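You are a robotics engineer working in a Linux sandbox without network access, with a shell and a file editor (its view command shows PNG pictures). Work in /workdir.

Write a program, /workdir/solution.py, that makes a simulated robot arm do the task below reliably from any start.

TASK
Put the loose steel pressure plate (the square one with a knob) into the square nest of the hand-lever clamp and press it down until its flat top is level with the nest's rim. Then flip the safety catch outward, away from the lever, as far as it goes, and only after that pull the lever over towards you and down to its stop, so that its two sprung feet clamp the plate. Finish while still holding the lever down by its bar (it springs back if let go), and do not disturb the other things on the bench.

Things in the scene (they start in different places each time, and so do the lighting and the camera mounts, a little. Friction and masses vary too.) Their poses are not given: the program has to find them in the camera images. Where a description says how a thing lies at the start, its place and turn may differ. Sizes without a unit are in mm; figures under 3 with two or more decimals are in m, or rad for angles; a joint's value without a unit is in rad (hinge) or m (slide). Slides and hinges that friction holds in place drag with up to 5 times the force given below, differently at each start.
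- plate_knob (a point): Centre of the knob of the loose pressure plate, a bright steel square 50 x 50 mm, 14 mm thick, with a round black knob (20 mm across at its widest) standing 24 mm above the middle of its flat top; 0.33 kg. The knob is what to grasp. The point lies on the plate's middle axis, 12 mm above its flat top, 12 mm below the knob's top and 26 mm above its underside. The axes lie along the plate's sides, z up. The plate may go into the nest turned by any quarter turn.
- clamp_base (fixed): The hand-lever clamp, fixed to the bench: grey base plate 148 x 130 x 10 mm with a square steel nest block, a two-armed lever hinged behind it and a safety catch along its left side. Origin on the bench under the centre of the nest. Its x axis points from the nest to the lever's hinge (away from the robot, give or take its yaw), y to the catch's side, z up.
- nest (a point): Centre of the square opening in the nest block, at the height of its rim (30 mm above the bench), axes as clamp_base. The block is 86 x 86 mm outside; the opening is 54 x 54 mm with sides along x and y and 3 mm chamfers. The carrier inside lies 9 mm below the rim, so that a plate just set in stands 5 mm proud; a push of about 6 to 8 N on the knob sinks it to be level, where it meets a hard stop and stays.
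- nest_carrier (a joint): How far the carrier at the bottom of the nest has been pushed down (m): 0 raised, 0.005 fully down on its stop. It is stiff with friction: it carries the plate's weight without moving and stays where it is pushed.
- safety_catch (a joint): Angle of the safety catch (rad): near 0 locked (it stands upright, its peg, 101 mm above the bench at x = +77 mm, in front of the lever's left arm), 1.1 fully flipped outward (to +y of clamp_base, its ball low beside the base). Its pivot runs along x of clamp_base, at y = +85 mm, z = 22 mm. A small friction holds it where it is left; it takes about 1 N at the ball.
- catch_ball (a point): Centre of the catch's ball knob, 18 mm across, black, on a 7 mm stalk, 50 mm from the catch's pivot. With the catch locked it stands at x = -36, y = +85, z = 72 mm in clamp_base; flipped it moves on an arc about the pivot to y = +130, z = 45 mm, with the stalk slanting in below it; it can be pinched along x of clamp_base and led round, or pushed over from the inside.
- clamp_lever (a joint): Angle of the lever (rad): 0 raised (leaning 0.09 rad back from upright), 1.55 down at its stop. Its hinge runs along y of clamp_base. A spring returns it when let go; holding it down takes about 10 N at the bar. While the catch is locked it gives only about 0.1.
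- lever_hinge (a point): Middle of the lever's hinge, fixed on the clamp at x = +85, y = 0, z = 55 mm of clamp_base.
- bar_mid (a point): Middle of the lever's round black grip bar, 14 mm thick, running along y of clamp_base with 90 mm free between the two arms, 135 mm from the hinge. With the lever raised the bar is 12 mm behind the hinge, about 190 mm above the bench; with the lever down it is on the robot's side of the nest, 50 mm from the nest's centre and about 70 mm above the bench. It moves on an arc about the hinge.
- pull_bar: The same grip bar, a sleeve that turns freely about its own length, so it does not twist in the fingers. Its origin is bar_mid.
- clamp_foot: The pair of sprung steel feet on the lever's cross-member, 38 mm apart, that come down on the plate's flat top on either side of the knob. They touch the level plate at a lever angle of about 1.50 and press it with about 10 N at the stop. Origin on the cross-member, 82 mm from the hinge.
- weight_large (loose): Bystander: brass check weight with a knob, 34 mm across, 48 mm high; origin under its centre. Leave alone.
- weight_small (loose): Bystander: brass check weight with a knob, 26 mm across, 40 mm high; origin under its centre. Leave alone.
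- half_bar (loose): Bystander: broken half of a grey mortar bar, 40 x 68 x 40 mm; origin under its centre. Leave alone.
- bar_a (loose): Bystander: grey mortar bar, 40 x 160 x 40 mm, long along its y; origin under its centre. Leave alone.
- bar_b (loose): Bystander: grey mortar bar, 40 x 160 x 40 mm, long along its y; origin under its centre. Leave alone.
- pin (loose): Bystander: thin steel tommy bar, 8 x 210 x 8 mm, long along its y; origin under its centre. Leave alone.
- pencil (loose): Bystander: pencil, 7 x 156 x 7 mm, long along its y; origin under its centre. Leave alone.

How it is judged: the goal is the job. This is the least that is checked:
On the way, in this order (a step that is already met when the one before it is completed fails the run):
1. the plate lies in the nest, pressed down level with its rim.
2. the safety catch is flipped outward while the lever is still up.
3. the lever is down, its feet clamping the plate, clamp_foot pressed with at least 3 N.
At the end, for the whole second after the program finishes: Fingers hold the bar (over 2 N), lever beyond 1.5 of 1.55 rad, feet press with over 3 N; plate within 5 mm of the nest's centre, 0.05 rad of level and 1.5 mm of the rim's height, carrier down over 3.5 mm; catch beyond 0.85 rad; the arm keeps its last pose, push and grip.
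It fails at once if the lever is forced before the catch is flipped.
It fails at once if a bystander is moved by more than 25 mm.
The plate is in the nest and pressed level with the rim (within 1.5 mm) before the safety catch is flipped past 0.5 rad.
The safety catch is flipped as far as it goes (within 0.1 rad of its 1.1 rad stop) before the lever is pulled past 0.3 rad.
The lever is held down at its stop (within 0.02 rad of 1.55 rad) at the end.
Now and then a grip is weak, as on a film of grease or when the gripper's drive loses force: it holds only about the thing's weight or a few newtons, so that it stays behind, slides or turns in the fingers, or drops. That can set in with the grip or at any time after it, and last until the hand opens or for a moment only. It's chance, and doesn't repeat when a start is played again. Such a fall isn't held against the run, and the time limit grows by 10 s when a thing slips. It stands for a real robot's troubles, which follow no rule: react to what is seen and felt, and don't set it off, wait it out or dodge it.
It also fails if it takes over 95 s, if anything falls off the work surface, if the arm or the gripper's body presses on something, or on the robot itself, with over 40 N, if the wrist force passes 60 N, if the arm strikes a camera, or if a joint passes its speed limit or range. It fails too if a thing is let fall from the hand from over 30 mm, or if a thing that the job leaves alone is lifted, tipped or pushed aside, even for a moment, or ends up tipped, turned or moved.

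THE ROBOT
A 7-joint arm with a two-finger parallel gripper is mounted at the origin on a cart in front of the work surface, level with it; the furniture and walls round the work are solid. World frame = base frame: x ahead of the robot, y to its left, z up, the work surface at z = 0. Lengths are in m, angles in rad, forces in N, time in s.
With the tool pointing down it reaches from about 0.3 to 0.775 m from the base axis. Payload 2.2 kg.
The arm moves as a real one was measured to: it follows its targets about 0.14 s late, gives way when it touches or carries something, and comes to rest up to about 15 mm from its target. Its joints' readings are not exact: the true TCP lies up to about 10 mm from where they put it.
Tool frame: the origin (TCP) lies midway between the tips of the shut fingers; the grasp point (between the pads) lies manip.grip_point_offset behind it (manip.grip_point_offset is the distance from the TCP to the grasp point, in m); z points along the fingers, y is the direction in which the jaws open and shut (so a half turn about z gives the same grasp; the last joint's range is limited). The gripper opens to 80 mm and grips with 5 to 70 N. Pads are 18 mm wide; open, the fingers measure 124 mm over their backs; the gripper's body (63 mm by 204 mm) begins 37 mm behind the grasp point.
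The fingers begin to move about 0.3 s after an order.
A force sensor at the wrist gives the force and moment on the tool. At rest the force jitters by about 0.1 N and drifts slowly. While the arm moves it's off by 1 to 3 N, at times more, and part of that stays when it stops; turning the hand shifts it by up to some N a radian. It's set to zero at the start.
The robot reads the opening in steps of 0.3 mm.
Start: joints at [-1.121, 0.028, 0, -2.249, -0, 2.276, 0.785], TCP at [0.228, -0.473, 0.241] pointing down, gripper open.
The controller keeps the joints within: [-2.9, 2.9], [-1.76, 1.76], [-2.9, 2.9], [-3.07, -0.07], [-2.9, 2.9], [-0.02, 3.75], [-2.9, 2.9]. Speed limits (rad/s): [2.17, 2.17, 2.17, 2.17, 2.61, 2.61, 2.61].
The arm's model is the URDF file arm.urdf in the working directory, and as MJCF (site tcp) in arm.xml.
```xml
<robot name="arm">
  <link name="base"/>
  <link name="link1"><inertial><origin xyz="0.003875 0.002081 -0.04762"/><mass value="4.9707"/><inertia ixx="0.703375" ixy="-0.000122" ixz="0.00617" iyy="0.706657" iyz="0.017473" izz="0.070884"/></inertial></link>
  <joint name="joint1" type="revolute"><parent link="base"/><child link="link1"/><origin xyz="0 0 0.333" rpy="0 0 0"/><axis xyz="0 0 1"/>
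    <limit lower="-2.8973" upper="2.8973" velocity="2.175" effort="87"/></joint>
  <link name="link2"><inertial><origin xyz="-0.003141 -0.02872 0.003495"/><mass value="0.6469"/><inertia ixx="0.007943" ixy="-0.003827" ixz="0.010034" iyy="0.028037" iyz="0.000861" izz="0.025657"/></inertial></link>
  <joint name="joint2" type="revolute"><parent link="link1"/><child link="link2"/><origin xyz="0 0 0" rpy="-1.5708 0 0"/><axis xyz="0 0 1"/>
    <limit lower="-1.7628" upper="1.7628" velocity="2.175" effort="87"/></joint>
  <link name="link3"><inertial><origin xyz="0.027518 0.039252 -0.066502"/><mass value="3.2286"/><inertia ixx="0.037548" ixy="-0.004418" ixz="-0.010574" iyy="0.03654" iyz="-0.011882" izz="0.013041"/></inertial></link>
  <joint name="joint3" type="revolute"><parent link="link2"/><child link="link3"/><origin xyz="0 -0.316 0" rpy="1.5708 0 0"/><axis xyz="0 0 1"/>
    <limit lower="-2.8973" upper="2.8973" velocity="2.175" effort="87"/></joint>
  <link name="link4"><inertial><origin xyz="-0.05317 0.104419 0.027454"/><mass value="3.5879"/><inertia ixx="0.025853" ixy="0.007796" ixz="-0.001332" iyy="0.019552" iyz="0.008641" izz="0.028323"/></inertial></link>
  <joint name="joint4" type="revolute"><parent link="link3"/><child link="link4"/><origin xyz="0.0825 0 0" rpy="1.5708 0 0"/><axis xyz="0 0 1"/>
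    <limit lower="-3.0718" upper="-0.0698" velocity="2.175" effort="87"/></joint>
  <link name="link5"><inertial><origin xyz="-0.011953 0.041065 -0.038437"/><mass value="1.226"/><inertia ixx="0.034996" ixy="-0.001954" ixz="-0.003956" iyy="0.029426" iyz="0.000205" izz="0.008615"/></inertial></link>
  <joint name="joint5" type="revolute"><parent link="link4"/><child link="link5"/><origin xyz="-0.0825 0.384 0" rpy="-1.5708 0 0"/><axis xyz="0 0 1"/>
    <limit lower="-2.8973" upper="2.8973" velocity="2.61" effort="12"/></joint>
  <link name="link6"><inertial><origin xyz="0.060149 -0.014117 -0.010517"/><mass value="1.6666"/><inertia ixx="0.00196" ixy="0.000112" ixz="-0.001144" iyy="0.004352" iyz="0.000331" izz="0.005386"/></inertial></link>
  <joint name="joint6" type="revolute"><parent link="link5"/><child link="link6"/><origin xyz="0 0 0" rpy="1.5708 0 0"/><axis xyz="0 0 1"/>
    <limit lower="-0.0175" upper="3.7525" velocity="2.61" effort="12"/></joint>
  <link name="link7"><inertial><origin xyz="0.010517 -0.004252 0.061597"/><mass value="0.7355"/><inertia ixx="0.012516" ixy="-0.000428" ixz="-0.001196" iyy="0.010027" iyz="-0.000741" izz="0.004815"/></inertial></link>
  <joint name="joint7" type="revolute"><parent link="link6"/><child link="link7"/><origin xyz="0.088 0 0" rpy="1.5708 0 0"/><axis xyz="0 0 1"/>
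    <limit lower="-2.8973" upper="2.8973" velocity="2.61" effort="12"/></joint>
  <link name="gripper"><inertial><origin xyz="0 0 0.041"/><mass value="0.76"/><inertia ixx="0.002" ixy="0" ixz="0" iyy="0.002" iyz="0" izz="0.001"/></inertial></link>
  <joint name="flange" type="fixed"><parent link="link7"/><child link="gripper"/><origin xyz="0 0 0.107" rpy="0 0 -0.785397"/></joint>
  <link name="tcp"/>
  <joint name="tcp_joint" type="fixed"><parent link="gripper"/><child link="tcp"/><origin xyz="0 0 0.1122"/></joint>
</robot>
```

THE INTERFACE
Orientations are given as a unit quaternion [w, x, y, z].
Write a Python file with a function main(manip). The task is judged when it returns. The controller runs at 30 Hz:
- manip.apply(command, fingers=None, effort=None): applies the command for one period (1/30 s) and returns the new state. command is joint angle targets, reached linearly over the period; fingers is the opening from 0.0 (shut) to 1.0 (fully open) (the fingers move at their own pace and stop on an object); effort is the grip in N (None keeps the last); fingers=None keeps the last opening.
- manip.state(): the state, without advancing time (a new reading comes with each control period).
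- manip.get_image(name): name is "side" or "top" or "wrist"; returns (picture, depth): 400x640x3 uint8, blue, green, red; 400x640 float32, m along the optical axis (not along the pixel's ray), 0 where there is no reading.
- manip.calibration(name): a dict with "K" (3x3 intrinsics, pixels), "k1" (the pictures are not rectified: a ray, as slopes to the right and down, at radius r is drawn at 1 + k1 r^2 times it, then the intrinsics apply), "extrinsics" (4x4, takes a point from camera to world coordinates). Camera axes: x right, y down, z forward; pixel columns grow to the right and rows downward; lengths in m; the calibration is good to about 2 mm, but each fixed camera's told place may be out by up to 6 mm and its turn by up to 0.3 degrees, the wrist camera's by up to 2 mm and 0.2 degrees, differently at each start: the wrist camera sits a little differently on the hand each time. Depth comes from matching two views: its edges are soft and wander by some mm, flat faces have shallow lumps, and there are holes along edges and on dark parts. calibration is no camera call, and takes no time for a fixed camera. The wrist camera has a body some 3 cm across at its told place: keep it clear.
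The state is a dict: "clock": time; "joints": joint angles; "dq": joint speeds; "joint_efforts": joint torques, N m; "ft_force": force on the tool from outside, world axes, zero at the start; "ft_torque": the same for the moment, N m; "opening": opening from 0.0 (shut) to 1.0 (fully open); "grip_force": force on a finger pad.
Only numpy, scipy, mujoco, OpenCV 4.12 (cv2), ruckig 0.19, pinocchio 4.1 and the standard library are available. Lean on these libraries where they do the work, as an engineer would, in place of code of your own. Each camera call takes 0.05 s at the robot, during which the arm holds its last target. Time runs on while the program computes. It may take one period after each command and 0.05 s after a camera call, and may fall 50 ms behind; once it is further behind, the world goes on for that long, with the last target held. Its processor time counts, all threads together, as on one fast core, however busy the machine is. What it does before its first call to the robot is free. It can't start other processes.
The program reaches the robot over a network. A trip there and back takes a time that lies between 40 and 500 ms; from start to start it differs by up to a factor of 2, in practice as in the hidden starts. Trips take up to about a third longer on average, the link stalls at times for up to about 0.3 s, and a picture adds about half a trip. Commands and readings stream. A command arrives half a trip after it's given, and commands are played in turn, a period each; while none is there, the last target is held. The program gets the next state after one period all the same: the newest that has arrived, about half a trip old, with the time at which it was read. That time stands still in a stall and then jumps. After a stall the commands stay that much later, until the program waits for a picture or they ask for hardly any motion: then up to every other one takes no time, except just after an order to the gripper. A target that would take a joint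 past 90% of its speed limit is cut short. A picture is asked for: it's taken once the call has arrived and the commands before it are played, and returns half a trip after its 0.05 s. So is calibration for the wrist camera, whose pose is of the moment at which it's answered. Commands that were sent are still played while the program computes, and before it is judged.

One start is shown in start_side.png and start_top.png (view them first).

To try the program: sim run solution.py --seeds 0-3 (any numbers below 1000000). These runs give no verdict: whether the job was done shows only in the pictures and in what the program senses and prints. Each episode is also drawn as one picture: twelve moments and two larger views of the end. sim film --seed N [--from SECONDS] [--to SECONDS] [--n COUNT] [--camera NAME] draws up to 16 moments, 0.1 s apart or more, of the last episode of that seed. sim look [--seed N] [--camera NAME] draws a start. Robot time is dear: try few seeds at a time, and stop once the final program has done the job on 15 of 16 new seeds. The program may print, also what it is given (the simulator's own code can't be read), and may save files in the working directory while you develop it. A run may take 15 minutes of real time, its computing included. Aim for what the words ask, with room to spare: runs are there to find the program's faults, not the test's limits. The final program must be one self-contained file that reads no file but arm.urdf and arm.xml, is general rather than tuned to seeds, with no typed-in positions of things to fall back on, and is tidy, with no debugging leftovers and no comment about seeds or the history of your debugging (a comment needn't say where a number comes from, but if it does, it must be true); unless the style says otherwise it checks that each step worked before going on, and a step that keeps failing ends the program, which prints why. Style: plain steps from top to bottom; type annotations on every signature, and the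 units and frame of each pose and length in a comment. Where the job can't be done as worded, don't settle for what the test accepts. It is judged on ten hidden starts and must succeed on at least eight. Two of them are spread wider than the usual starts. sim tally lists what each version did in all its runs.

```bash
cd /workdir; ls -la; cat arm.xml; sim --help; nproc
```

View /workdir/start_side.png

View /workdir/start_top.png

```text
total 716
drwxr-xr-x  3 agent agent   4096 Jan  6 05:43 .
drwxr-xr-x 23 root  root    4096 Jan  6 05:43 ..
-rw-r--r--  1 agent agent   3571 Jan  1  1970 arm.urdf
-rw-r--r--  1 agent agent   2537 Jan  1  1970 arm.xml
drwxr-xr-x  2 agent agent   4096 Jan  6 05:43 pics
-rw-r--r--  1 agent agent 385064 Jan  1  1970 start_side.png
-rw-r--r--  1 agent agent 320668 Jan  1  1970 start_top.png
<mujoco model="arm">
  <compiler angle="radian" eulerseq="XYZ"/>
  <worldbody>
    <body name="link1" pos="0 0 0.333" euler="0 0 0">
      <joint name="joint1" axis="0 0 1" range="-2.8973 2.8973" armature="0.22"/>
      <inertial pos="0.003875 0.002081 -0.04762" mass="4.9707" fullinertia="0.703375 0.706657 0.070884 -0.000122 0.00617 0.017473"/>
      <body name="link2" pos="0 0 0" euler="-1.5708 0 0">
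        <joint name="joint2" axis="0 0 1" range="-1.7628 1.7628" armature="0.194"/>
        <inertial pos="-0.003141 -0.02872 0.003495" mass="0.6469" fullinertia="0.007943 0.028037 0.025657 -0.003827 0.010034 0.000861"/>
        <body name="link3" pos="0 -0.316 0" euler="1.5708 0 0">
          <joint name="joint3" axis="0 0 1" range="-2.8973 2.8973" armature="0.172"/>
          <inertial pos="0.027518 0.039252 -0.066502" mass="3.2286" fullinertia="0.037548 0.03654 0.013041 -0.004418 -0.010574 -0.011882"/>
          <body name="link4" pos="0.0825 0 0" euler="1.5708 0 0">
            <joint name="joint4" axis="0 0 1" range="-3.0718 -0.0698" armature="0.162"/>
            <inertial pos="-0.05317 0.104419 0.027454" mass="3.5879" fullinertia="0.025853 0.019552 0.028323 0.007796 -0.001332 0.008641"/>
            <body name="link5" pos="-0.0825 0.384 0" euler="-1.5708 0 0">
              <joint name="joint5" axis="0 0 1" range="-2.8973 2.8973" armature="0.018"/>
              <inertial pos="-0.011953 0.041065 -0.038437" mass="1.226" fullinertia="0.034996 0.029426 0.008615 -0.001954 -0.003956 0.000205"/>
              <body name="link6" pos="0 0 0" euler="1.5708 0 0">
                <joint name="joint6" axis="0 0 1" range="-0.0175 3.7525" armature="0.047"/>
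                <inertial pos="0.060149 -0.014117 -0.010517" mass="1.6666" fullinertia="0.00196 0.004352 0.005386 0.000112 -0.001144 0.000331"/>
                <body name="link7" pos="0.088 0 0" euler="1.5708 0 0">
                  <joint name="joint7" axis="0 0 1" range="-2.8973 2.8973" armature="0.038"/>
                  <inertial pos="0.010517 -0.004252 0.061597" mass="0.7355" fullinertia="0.012516 0.010027 0.004815 -0.000428 -0.001196 -0.000741"/>
                  <body name="gripper" pos="0 0 0.107" euler="0 0 -0.785397">
                    <inertial pos="0 0 0.041" mass="0.76" diaginertia="0.002 0.002 0.001"/>
                    <site name="tcp" pos="0 0 0.1122"/>
                  </body>
                </body>
              </body>
            </body>
          </body>
        </body>
      </body>
    </body>
  </worldbody>
</mujoco>usage: sim [-h] {run,look,film,tally} ...

positional arguments:
  {run,look,film,tally}

options:
  -h, --help            show this help message and exit
4
```

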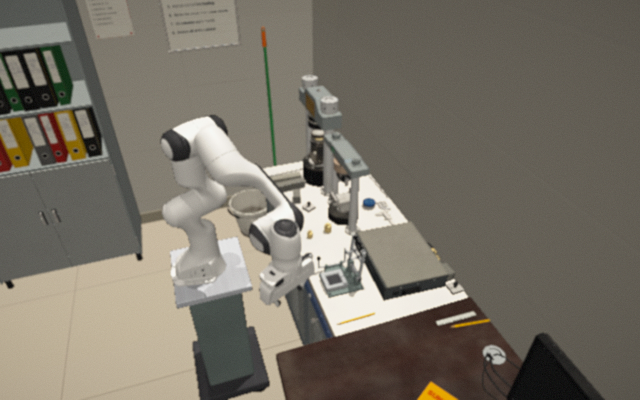

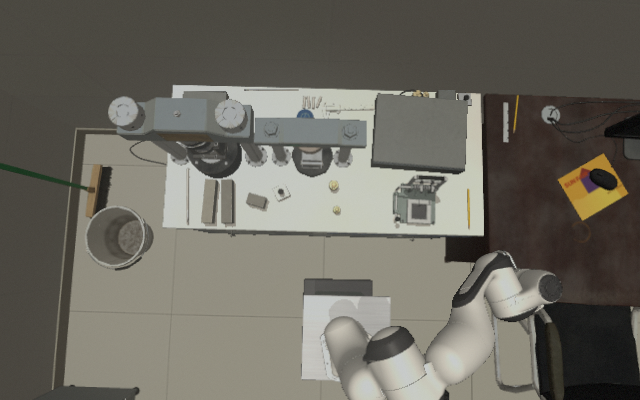

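```bash
cd /workdir; for c in run look film tally; do sim $c --help; done; ls pics
mkdir -p d; cat > probe.py <<'E'
import numpy as np, pickle, time
def main(manip):
    o={}
    print([a for a in dir(manip) if not a.startswith('_')], manip.grip_point_offset)
    print(manip.state())
    for n in ('top','side','wrist'):
        o[n]=(manip.get_image(n),manip.calibration(n)); print(n,o[n][1],manip.state()['clock'])
    o['s']=manip.state()
    pickle.dump(o,open('d/p_%d.pkl'%(abs(o['top'][1]['extrinsics'][0][3])*1e6),'wb'))
E
sim run probe.py --seeds 0-3; ls d pics
```

```text
usage: sim run [-h] [--seeds SEEDS] [--film] program

positional arguments:
  program

options:
  -h, --help     show this help message and exit
  --seeds SEEDS
  --film
usage: sim look [-h] [--seed SEED] [--camera CAMERA]

options:
  -h, --help       show this help message and exit
  --seed SEED
  --camera CAMERA
usage: sim film [-h] [--seed SEED] [--from START] [--to STOP] [--n N]
                [--camera CAMERA]

options:
  -h, --help       show this help message and exit
  --seed SEED
  --from START
  --to STOP
  --n N
  --camera CAMERA
usage: sim tally [-h] [program]

positional arguments:
  program

options:
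  -h, --help  show this help message and exit
seed 0: ran (1.86 s)
  peaks (forces smoothed over 0.04 s; joint_speed as a share of its limit): {'wrist_N': 0.05, 'joint_speed': 0.0}
  printed:
    ['Unreachable', 'apply', 'calibration', 'get_image', 'grip_point_offset', 'state'] 0.0088
    {'clock': 0.0, 'joints': array([-1.12110165e+00,  2.72130544e-02,  1.11446352e-04, -2.24865380e+00,
           -6.07239599e-08,  2.27620510e+00,  7.85402883e-01]), 'dq': array([-0.00132317, -0.00053953, -0.00111131,  0.00018162,  0.00075694,
            0.00236102,  0.0003719 ]), 'joint_efforts': array([-4.35415737e-02, -2.91089443e+01,  4.19607619e-02,  2.07612357e+01,
            4.71905020e-01,  2.25590977e+00,  1.52749826e-02]), 'ft_force': array([0., 0., 0.]), 'ft_torque': array([-0.00151885, -0.00098245, -0.0022846 ]), 'grip_force': 0.0, 'opening': 0.9987577639751553}
    top {'K': array([[437.52553333,   0.        , 323.23700036],
           [  0.        , 437.52553333, 197.00150711],
           [  0.        ,   0.        ,   1.        ]]), 'k1': -0.03749089967738676, 'extrinsics': array([[ 2.64109596e-03, -9.91179557e-01,  1.32499474e-01,
             3.10412318e-01],
           [-9.99994891e-01, -2.85636773e-03, -1.43465350e-03,
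             1.17260408e-01],
           [ 1.80046644e-03, -1.32495008e-01, -9.91182037e-01,
             1.62910497e+00],
           [ 0.00000000e+00,  0.00000000e+00,  0.00000000e+00,
             1.00000000e+00]])} 0.1167
    side {'K': array([[443.94955324,   0.        , 315.1484702 ],
           [  0.        , 443.94955324, 202.02219113],
           [  0.        ,   0.        ,   1.        ]]), 'k1': -0.031299814170289826, 'extrinsics': array([[ 0.94433199, -0.21015044,  0.25312821, -0.00800683],
           [-0.32841397, -0.55647385,  0.76320451, -1.41237888],
           [-0.01952854, -0.80384927, -0.59451239,  1.3028697 ],
           [ 0.        ,  0.        ,  0.        ,  1.        ]])} 0.2667
    wrist {'K': array([[369.61999088,   0.        , 320.93987955],
           [  0.        , 369.61999088, 198.50478857],
           [  0.        ,   0.        ,   1.        ]]), 'k1': -0.045390158013757065, 'extrinsics': array([[-0.90046289, -0.41257443, -0.13765508,  0.26698272],
           [-0.43493161,  0.85492273,  0.28273949, -0.52975219],
           [ 0.00103337,  0.31446696, -0.94926786,  0.33345829],
           [ 0.        ,  0.        ,  0.        ,  1.        ]])} 0.525
seed 1: ran (1.86 s)
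  peaks (forces smoothed over 0.04 s; joint_speed as a share of its limit): {'wrist_N': 0.05, 'joint_speed': 0.0}
  printed:
    ['Unreachable', 'apply', 'calibration', 'get_image', 'grip_point_offset', 'state'] 0.0088
    {'clock': 0.0, 'joints': array([-1.12109986e+00,  2.72146880e-02,  1.08960433e-04, -2.24865557e+00,
            4.42823597e-07,  2.27620982e+00,  7.85399359e-01]), 'dq': array([-1.12467070e-03, -3.54032406e-05,  1.47854042e-03,  1.35595234e-03,
            9.27336004e-04,  1.33064197e-03,  7.60800477e-04]), 'joint_efforts': array([-3.75630202e-02, -2.90644582e+01,  6.33468598e-02,  2.08141914e+01,
            5.11532687e-01,  2.27299556e+00,  1.45784497e-02]), 'ft_force': array([0., 0., 0.]), 'ft_torque': array([ 0.00225446, -0.00515811,  0.00152608]), 'grip_force': 0.0, 'opening': 0.9987577639751553}
    top {'K': array([[437.52553333,   0.        , 323.23700036],
           [  0.        , 437.52553333, 197.00150711],
           [  0.        ,   0.        ,   1.        ]]), 'k1': -0.03749089967738676, 'extrinsics': array([[-0.0192053 , -0.99361119,  0.11121128,  0.31018855],
           [-0.99981061,  0.01873591, -0.00526429,  0.10656981],
           [ 0.00314701, -0.11129132, -0.99378284,  1.62462122],
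           [ 0.        ,  0.        ,  0.        ,  1.        ]])} 0.125
    side {'K': array([[443.94955324,   0.        , 315.1484702 ],
           [  0.        , 443.94955324, 202.02219113],
           [  0.        ,   0.        ,   1.        ]]), 'k1': -0.031299814170289826, 'extrinsics': array([[ 0.94856117, -0.20049973,  0.24501339,  0.00957548],
           [-0.31647267, -0.57908071,  0.75133919, -1.40738727],
           [-0.00876078, -0.79023122, -0.61274616,  1.32607226],
           [ 0.        ,  0.        ,  0.        ,  1.        ]])} 0.2917
    wrist {'K': array([[369.61999088,   0.        , 320.93987955],
           [  0.        , 369.61999088, 198.50478857],
           [  0.        ,   0.        ,   1.        ]]), 'k1': -0.045390158013757065, 'extrinsics': array([[-0.90046289, -0.41257443, -0.13765508,  0.26698301],
           [-0.43493161,  0.85492273,  0.28273949, -0.52975205],
           [ 0.00103337,  0.31446696, -0.94926786,  0.33345782],
           [ 0.        ,  0.        ,  0.        ,  1.        ]])} 0.525
seed 2: ran (1.84 s)
  peaks (forces smoothed over 0.04 s; joint_speed as a share of its limit): {'wrist_N': 0.05, 'joint_speed': 0.0}
  printed:
    ['Unreachable', 'apply', 'calibration', 'get_image', 'grip_point_offset', 'state'] 0.0088
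    {'clock': 0.0, 'joints': array([-1.12109746e+00,  2.72147490e-02,  1.10106895e-04, -2.24865396e+00,
           -1.49654452e-06,  2.27621125e+00,  7.85400547e-01]), 'dq': array([ 0.00088047,  0.0005062 ,  0.00082641, -0.000808  ,  0.00075976,
            0.00063801,  0.00034119]), 'joint_efforts': array([-4.43441203e-02, -2.91052914e+01, -3.14115851e-03,  2.07607504e+01,
            4.84092466e-01,  2.25892898e+00, -3.28437855e-02]), 'ft_force': array([0., 0., 0.]), 'ft_torque': array([ 0.00056778,  0.00296214, -0.00161329]), 'grip_force': 0.0, 'opening': 0.9987577639751553}
    top {'K': array([[437.52553333,   0.        , 323.23700036],
           [  0.        , 437.52553333, 197.00150711],
           [  0.        ,   0.        ,   1.        ]]), 'k1': -0.03749089967738676, 'extrinsics': array([[-0.02923058, -0.99113774,  0.12958221,  0.29646047],
           [-0.99955136,  0.02983021,  0.0026885 ,  0.09904525],
           [-0.00653014, -0.12944549, -0.99156504,  1.65349019],
           [ 0.        ,  0.        ,  0.        ,  1.        ]])} 0.125
    side {'K': array([[443.94955324,   0.        , 315.1484702 ],
           [  0.        , 443.94955324, 202.02219113],
           [  0.        ,   0.        ,   1.        ]]), 'k1': -0.031299814170289826, 'extrinsics': array([[ 0.94769146, -0.19869841,  0.2497996 ,  0.01465455],
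           [-0.31887429, -0.55468762,  0.76853161, -1.41243993],
           [-0.01414526, -0.80798551, -0.58903254,  1.32115933],
           [ 0.        ,  0.        ,  0.        ,  1.        ]])} 0.275
    wrist {'K': array([[369.61999088,   0.        , 320.93987955],
           [  0.        , 369.61999088, 198.50478857],
           [  0.        ,   0.        ,   1.        ]]), 'k1': -0.045390158013757065, 'extrinsics': array([[-0.90046292, -0.41257441, -0.13765497,  0.2669847 ],
           [-0.43493156,  0.85492277,  0.28273944, -0.5297518 ],
           [ 0.00103331,  0.31446687, -0.94926789,  0.33345667],
           [ 0.        ,  0.        ,  0.        ,  1.        ]])} 0.5083
seed 3: ran (1.76 s)
  peaks (forces smoothed over 0.04 s; joint_speed as a share of its limit): {'wrist_N': 0.05, 'joint_speed': 0.0}
  printed:
    ['Unreachable', 'apply', 'calibration', 'get_image', 'grip_point_offset', 'state'] 0.0088
    {'clock': 0.0, 'joints': array([-1.12109919e+00,  2.72144283e-02,  1.08326497e-04, -2.24865417e+00,
            2.84194243e-06,  2.27620888e+00,  7.85401109e-01]), 'dq': array([ 0.0001719 ,  0.00077411, -0.00025497, -0.00049194,  0.00010211,
           -0.00052569,  0.00016417]), 'joint_efforts': array([ 8.20883298e-04, -2.90862943e+01,  2.00845526e-02,  2.07201234e+01,
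            4.82935908e-01,  2.28474984e+00,  2.38628924e-02]), 'ft_force': array([0., 0., 0.]), 'ft_torque': array([-0.00150044, -0.00208589, -0.00318968]), 'grip_force': 0.0, 'opening': 0.9987577639751553}
    top {'K': array([[437.52553333,   0.        , 323.23700036],
           [  0.        , 437.52553333, 197.00150711],
           [  0.        ,   0.        ,   1.        ]]), 'k1': -0.03749089967738676, 'extrinsics': array([[-0.01243425, -0.99298541,  0.11758131,  0.31171078],
           [-0.9999172 ,  0.0127378 ,  0.00183045,  0.09861913],
           [-0.00331534, -0.11754881, -0.99306157,  1.6484071 ],
           [ 0.        ,  0.        ,  0.        ,  1.        ]])} 0.1083
    side {'K': array([[443.94955324,   0.        , 315.1484702 ],
           [  0.        , 443.94955324, 202.02219113],
           [  0.        ,   0.        ,   1.        ]]), 'k1': -0.031299814170289826, 'extrinsics': array([[ 0.95224163, -0.16400495,  0.25756214, -0.00839284],
           [-0.3043592 , -0.57755211,  0.75749524, -1.41489665],
           [ 0.02452259, -0.7997099 , -0.59988558,  1.31785584],
           [ 0.        ,  0.        ,  0.        ,  1.        ]])} 0.2417
    wrist {'K': array([[369.61999088,   0.        , 320.93987955],
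           [  0.        , 369.61999088, 198.50478857],
           [  0.        ,   0.        ,   1.        ]]), 'k1': -0.045390158013757065, 'extrinsics': array([[-0.90046293, -0.4125744 , -0.1376549 ,  0.26698346],
           [-0.43493154,  0.85492281,  0.28273936, -0.5297522 ],
           [ 0.00103329,  0.31446677, -0.94926792,  0.33345813],
           [ 0.        ,  0.        ,  0.        ,  1.        ]])} 0.4333
4 run
d:
p_296460.pkl
p_310188.pkl
p_310412.pkl
p_311710.pkl

pics:
```

```bash
cd /workdir; cat > u.py <<'E'
import numpy as np, cv2, pickle, glob
def cloud(depth,c):
    K=c['K'];v,u=np.mgrid[:400,:640]
    xd=(u-K[0,2])/K[0,0];yd=(v-K[1,2])/K[1,1];x,y=xd,yd
    for i in range(6):
        s=1+c['k1']*(x*x+y*y);x=xd/s;y=yd/s
    P=np.stack([x*depth,y*depth,depth],-1);T=c['extrinsics']
    return P@T[:3,:3].T+T[:3,3]
E
cat > v.py <<'E'
from u import *
rows=[]
for f in sorted(glob.glob('d/p_*')):
    o=pickle.load(open(f,'rb'));(im,d),c=o['top'];P=cloud(d,c)
    h=cv2.applyColorMap(np.clip((P[...,2]+.02)/.15*255,0,255).astype('u1'),cv2.COLORMAP_TURBO);h[d==0]=0
    rows.append(np.hstack([cv2.resize(a[110:250,150:500],None,fx=2.7,fy=2.7,interpolation=cv2.INTER_CUBIC) for a in(im,h)]))
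    m=(d>0)&(P[...,2]>.22)&(P[...,0]>.42)&(P[...,0]<.95)&(abs(P[...,1])<.8)
    for y in np.arange(-.3,.7,.1):
        k=m&(P[...,1]>y)&(P[...,1]<y+.1)
        if k.any():print(round(y,1),P[k][:,0].min().round(3),P[k][:,2].max().round(3),end=' | ')
    print()
cv2.imwrite('a.png',np.vstack(rows))
E
python v.py; sim look --seed 0 --camera wrist; ls . pics
```

View /workdir/a.png

```text
-0.3 0.934 0.6 | -0.2 0.933 0.602 | -0.1 0.628 0.602 | 0.0 0.623 0.608 | 0.1 0.612 0.615 | 0.2 0.623 0.621 | 0.3 0.612 0.628 | 0.4 0.613 0.633 | 0.5 0.611 0.642 | 0.6 0.617 0.646 | 
-0.3 0.929 0.567 | -0.2 0.931 0.565 | -0.1 0.621 0.566 | 0.0 0.617 0.57 | 0.1 0.609 0.568 | 0.2 0.616 0.569 | 0.3 0.608 0.577 | 0.4 0.603 0.578 | 0.5 0.603 0.591 | 0.6 0.607 0.592 | 
-0.3 0.932 0.63 | -0.2 0.931 0.624 | -0.1 0.624 0.622 | 0.0 0.622 0.622 | 0.1 0.614 0.618 | 0.2 0.622 0.619 | 0.3 0.613 0.616 | 0.4 0.61 0.619 | 0.5 0.612 0.618 | 0.6 0.612 0.619 | 
-0.3 0.93 0.599 | -0.2 0.934 0.602 | -0.1 0.627 0.601 | 0.0 0.626 0.602 | 0.1 0.613 0.603 | 0.2 0.618 0.608 | 0.3 0.613 0.61 | 0.4 0.601 0.618 | 0.5 0.604 0.622 | 0.6 0.613 0.624 | 
picture: /workdir/pics/look_1.png
.:
a.png
arm.urdf
arm.xml
d
pics
probe.py
start_side.png
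start_top.png
u.py
v.py

pics:
look_1.png
```

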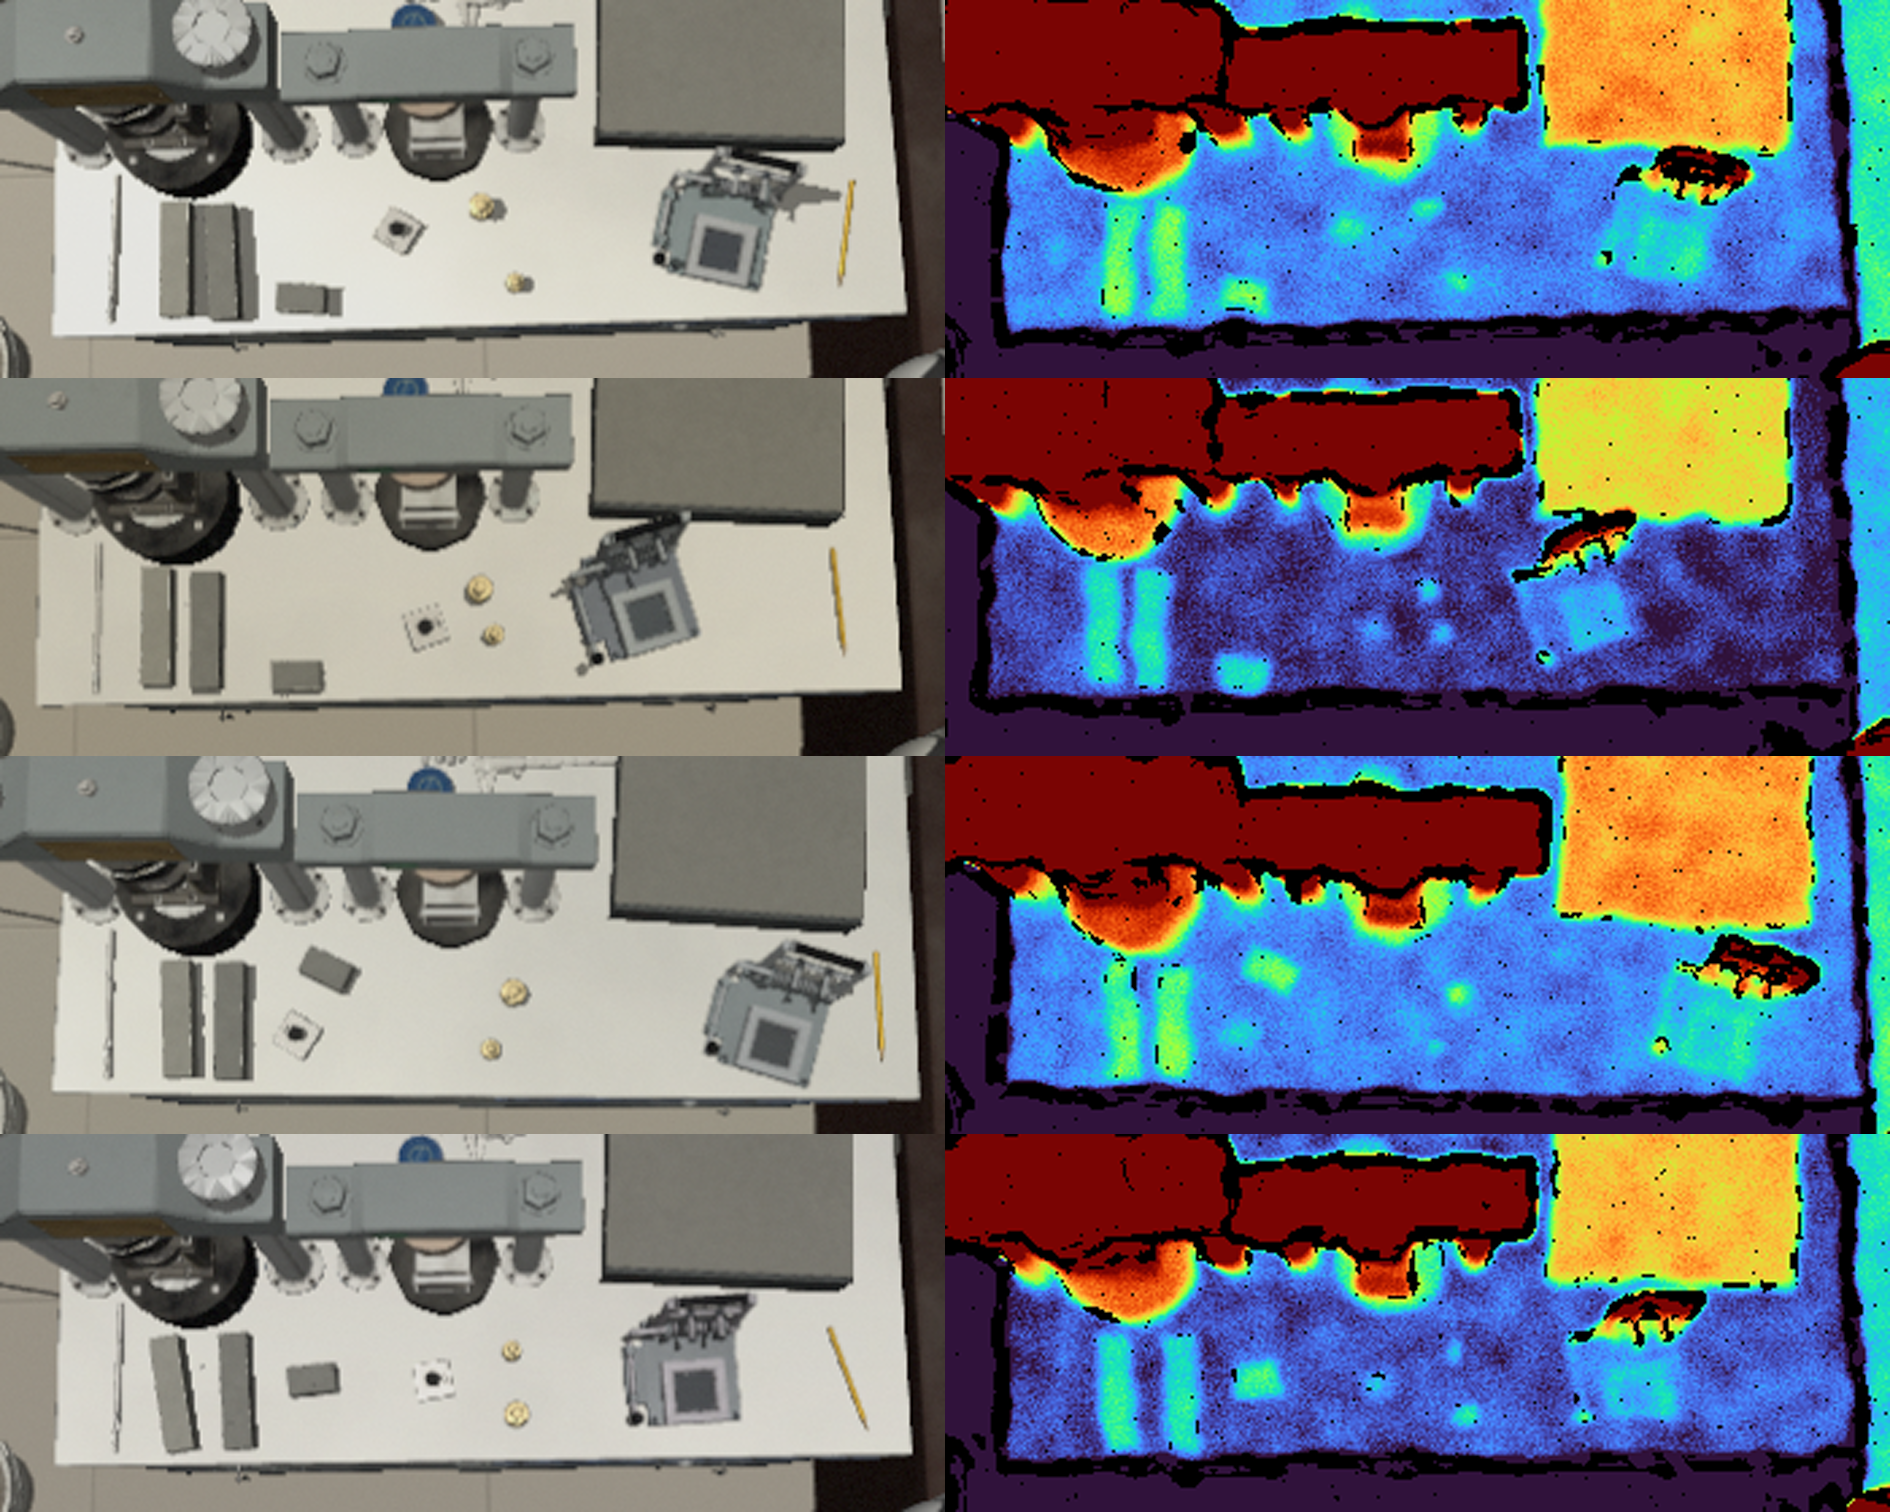

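View /workdir/pics/look_1.png

```bash
cd /workdir; cat >> u.py <<'E'
import mujoco
M=mujoco.MjModel.from_xml_path('arm.xml');D=mujoco.MjData(M)
def fk(q):
    D.qpos[:]=q;mujoco.mj_kinematics(M,D);T=np.eye(4);T[:3,:3]=D.site_xmat[0].reshape(3,3);T[:3,3]=D.site_xpos[0];return T
def proj(P,c):
    T=np.linalg.inv(c['extrinsics']);p=P@T[:3,:3].T+T[:3,3];s=p[...,:2]/p[...,2:]
    s=s*(1+c['k1']*(s*s).sum(-1,keepdims=True));return s*c['K'][0,0]+c['K'][:2,2]
np.set_printoptions(precision=4,suppress=True,linewidth=160)
E
cat > v.py <<'E'
from u import *
rows=[]
for f in sorted(glob.glob('d/p_*')):
    o=pickle.load(open(f,'rb'));(im,d),c=o['top']
    X,Y=np.meshgrid(np.arange(.75,.3,-.001),np.arange(.75,-.55,-.001),indexing='ij')
    uv=proj(np.stack([X,Y,X*0+.02],-1),c).astype('f4');r=cv2.remap(im,uv[...,0],uv[...,1],cv2.INTER_CUBIC)
    r[50::100]=(0,0,255);r[:,50::100]=(0,0,255);r[:,750]=(255,0,0);rows.append(r)
print(np.linalg.inv(fk(o['s']['joints']))@o['wrist'][1]['extrinsics']);print(fk(o['s']['joints']))
cv2.imwrite('a.png',np.vstack(rows))
E
python v.py
```

View /workdir/a.png

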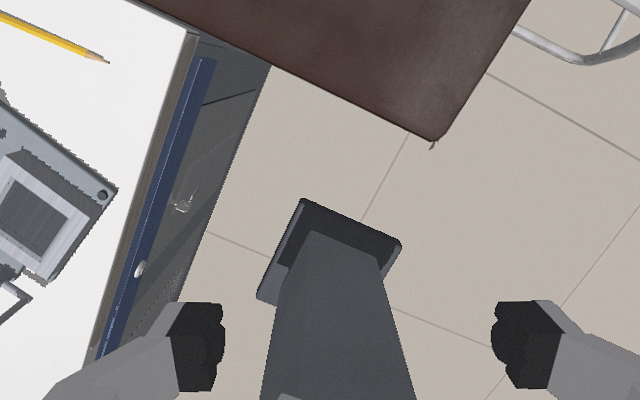

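```text
[[ 0.0002 -0.9492 -0.3148  0.0681]
 [ 1.     -0.0002  0.001  -0.0101]
 [-0.001  -0.3148  0.9492 -0.092 ]
 [ 0.      0.      0.      1.    ]]
[[ 0.4348 -0.9005  0.0002  0.2283]
 [-0.9005 -0.4348 -0.0003 -0.4728]
 [ 0.0003 -0.     -1.      0.2414]
 [ 0.      0.      0.      1.    ]]
```

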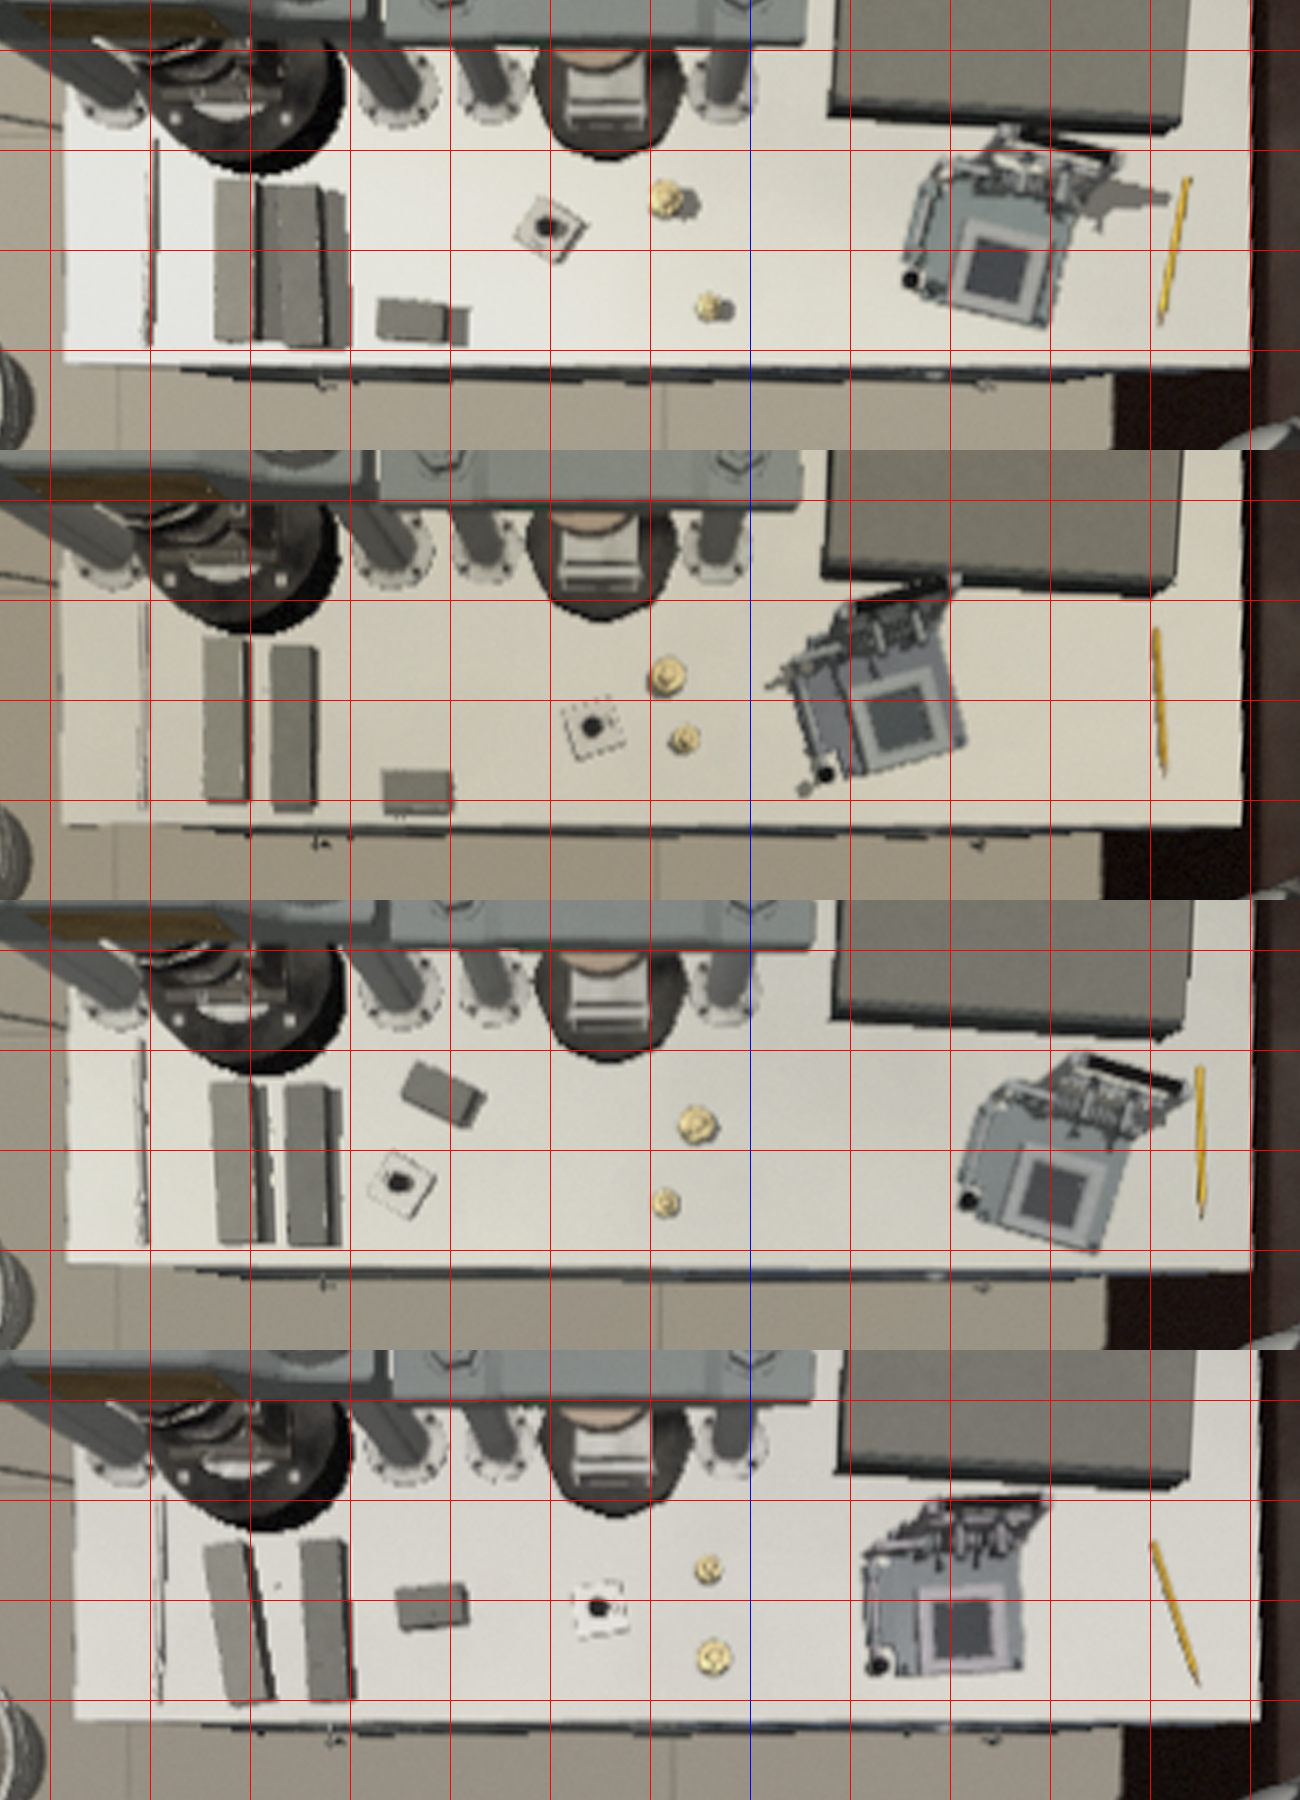

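```bash
cd /workdir; cat > base.py <<'E'
from __future__ import annotations

from collections import deque
from dataclasses import dataclass
from typing import Any, Callable

import cv2
import mujoco
import numpy as np
from scipy.optimize import least_squares
from scipy.spatial.transform import Rotation

cv2.setNumThreads(1)
Array = np.ndarray
PERIOD = 1 / 30  # s


def pose(position, yaw=0.0):
    T = np.eye(4)
    T[:3, :3] = Rotation.from_euler("z", yaw).as_matrix()
    T[:3, 3] = position
    return T

def tool_pose(position, heading):
    return pose(position, heading) @ np.diag([1.0, -1.0, -1.0, 1.0])

def transform(T, p):
    return np.asarray(p) @ T[:3, :3].T + T[:3, 3]

def yaw_of(T): return float(np.arctan2(T[1, 0], T[0, 0]))
def smooth(s): return s**3 * (10 - 15 * s + 6 * s * s)

@dataclass
class View:
    grey: Array
    depth: Array
    K: Array
    k1: float
    camera: Array
    def project(self, points):
        local = transform(np.linalg.inv(self.camera), points)
        s = local[..., :2] / local[..., 2:]
        s = s * (1 + self.k1 * np.minimum((s**2).sum(-1, keepdims=True), 4.0))
        return s * np.diag(self.K)[:2] + self.K[:2, 2]
    def sample(self, points):
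        uv = self.project(points).astype(np.float32)
        return cv2.remap(self.grey, uv[..., 0], uv[..., 1], cv2.INTER_LINEAR, borderMode=cv2.BORDER_REPLICATE)

def grid(xs, ys, z):
    x, y = np.meshgrid(xs, ys, indexing="ij")
    return np.stack([x, y, np.full_like(x, z)], -1)

def survey(view):
    step = 0.003
    area = grid(np.arange(0.28, 0.72, step), np.arange(-0.62, 0.62, step), 0.03)
    plan = view.sample(area)
    span = np.arange(-22, 23) * step
    cells = grid(span, span, 0.0)
    best = (-1, None)
    for yaw in np.arange(-0.75, 0.76, 0.075):
        x, y, _ = np.moveaxis(transform(pose([0, 0, 0], -yaw), cells), -1, 0)
        r = np.maximum(abs(x), abs(y))
        t = np.select([r < 0.027, r < 0.043, (x > -0.05) & (y > -0.053)], [0.35, 0.75, 0.55], 1.0)
        _, score, _, (c, rr) = cv2.minMaxLoc(cv2.matchTemplate(plan, t.astype(np.float32), cv2.TM_CCOEFF_NORMED))
        if score > best[0]:
            best = (score, pose(area[rr + 22, c + 22] * [1, 1, 0], yaw))
    t = (np.linalg.norm(cells[15:-15, 15:-15], axis=-1) > 0.010).astype(np.float32)
    m = cv2.matchTemplate(plan, cv2.GaussianBlur(t, (0, 0), 0.8), cv2.TM_CCOEFF_NORMED)
    _, score, _, (c, rr) = cv2.minMaxLoc(m)
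    m[max(rr-6,0):rr+7,max(c-6,0):c+7]=0
    print('survey', best[0], best[1][:2,3], yaw_of(best[1]), score, m.max(), area[rr + 7, c + 7])
    return best[1], area[rr + 7, c + 7]

class Arm:
    def __init__(self, manip):
        self.manip = manip
        self.model = mujoco.MjModel.from_xml_path("arm.xml")
        self.data = mujoco.MjData(self.model)
        self.state = manip.state()
        self.q = np.array(self.state["joints"])
    def fk(self, q):
        self.data.qpos[:] = q
        mujoco.mj_kinematics(self.model, self.data)
        T = pose(self.data.site_xpos[0]); T[:3, :3] = self.data.site_xmat[0].reshape(3, 3)
        return T
    def ik(self, goal, q, iterations):
        J = np.zeros((6, 7)); lo, hi = self.model.jnt_range.T
        for _ in range(iterations):
            T = self.fk(q)
            mujoco.mj_comPos(self.model, self.data)
            mujoco.mj_jacSite(self.model, self.data, J[:3], J[3:], 0)
            e = np.r_[goal[:3, 3] - T[:3, 3], Rotation.from_matrix(goal[:3, :3] @ T[:3, :3].T).as_rotvec()]
            P = J.T @ np.linalg.inv(J @ J.T + 1e-6 * np.eye(6))
            q = q + np.clip(P @ e, -0.3, 0.3)
        return q
    def step(self, q, **k):
        self.q = q; self.state = self.manip.apply(q, **k)
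    def move(self, goal, seconds):
        a = self.fk(self.q); n = int(seconds / PERIOD)
        rv = Rotation.from_matrix(goal[:3, :3] @ a[:3, :3].T).as_rotvec()
        for i in range(1, n + 1):
            s = smooth(i / n); T = pose(a[:3, 3] + s * (goal[:3, 3] - a[:3, 3]))
            T[:3, :3] = Rotation.from_rotvec(s * rv).as_matrix() @ a[:3, :3]
            self.step(self.ik(T, self.q, 3))
    def wait(self, s, **k):
        for _ in range(int(s / PERIOD)): self.step(self.q, **k)
    def look(self, name):
        im, d = self.manip.get_image(name); c = self.manip.calibration(name)
        return View(cv2.cvtColor(im, cv2.COLOR_BGR2GRAY).astype(np.float32), d, c["K"], c["k1"], c["extrinsics"])
E
cat > rec.py <<'E'

import pickle as _pk
class _Rec:
    def __init__(s,m): s.m=m; s.grip_point_offset=m.grip_point_offset; s.log=[]; s.ims=[]; s.cal={}
    def state(s): return s.m.state()
    def apply(s,q,fingers=None,effort=None):
        st=s.m.apply(q,fingers=fingers,effort=effort); s.log.append((np.array(q),fingers,st)); return st
    def get_image(s,n):
        r=s.m.get_image(n); s.ims.append(dict(n=n,im=r[0],d=r[1],s=s.m.state(),c=None)); return r
    def calibration(s,n):
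        c=s.m.calibration(n); s.cal[n]=c
        if s.ims and s.ims[-1]['n']==n: s.ims[-1]['c']=c
        return c
_main=main
def main(manip):
    np.set_printoptions(precision=4,suppress=True,linewidth=160)
    r=_Rec(manip)
    try: _main(r)
    finally:
        f='d/r_%d.pkl'%(abs(manip.calibration('top')['extrinsics'][0][3])*1e6)
        print('log',f); _pk.dump(dict(log=r.log,ims=r.ims,cal=r.cal),open(f,'wb'))
E
cat > e1.py <<'E'
def main(manip):
    arm=Arm(manip)
    C,k=survey(arm.look('top'))
    arm.move(tool_pose([.36,-.3,.27],.9),2)
    arm.move(C@tool_pose([-.02,0,.2],np.pi-.3),2.2);arm.wait(1);arm.look('wrist')
    arm.move(C@tool_pose([-.0,0,.1],np.pi-.3),1.2);arm.wait(1);arm.look('wrist')
    for dx in (.002,.004,.0):
        arm.move(C@tool_pose([-dx,dx,.1],np.pi-.3),.3);arm.wait(.7)
    arm.look('wrist')
    arm.move(C@tool_pose([-.02,0,.17],np.pi-.3),1)
    arm.move(tool_pose([k[0],k[1],.14],np.pi),2);arm.wait(1,fingers=.6);arm.look('wrist')
    arm.move(tool_pose([k[0],k[1],.07],np.pi),1);arm.wait(1);arm.look('wrist')
E
cat > v.py <<'E'
from u import *
from base import *
for f in sorted(glob.glob('d/p_*')):
    o=pickle.load(open(f,'rb'));(im,d),c=o['top']
    survey(View(cv2.cvtColor(im, cv2.COLOR_BGR2GRAY).astype(np.float32), d, c["K"], c["k1"], c["extrinsics"]))
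E
python v.py
```

```text
survey 0.8275336623191833 [ 0.481 -0.248] -0.22500000000000028 0.8858909606933594 0.87802553 [0.523 0.202 0.03 ]
survey 0.860791027545929 [ 0.484 -0.149] 0.2249999999999994 0.965327262878418 0.8948865 [0.472 0.157 0.03 ]
survey 0.8809652924537659 [ 0.454 -0.305] -0.30000000000000027 0.9341686367988586 0.83488864 [0.466 0.349 0.03 ]
survey 0.8639852404594421 [ 0.472 -0.212] -4.440892098500626e-16 0.9605849385261536 0.81899863 [0.493 0.151 0.03 ]
```

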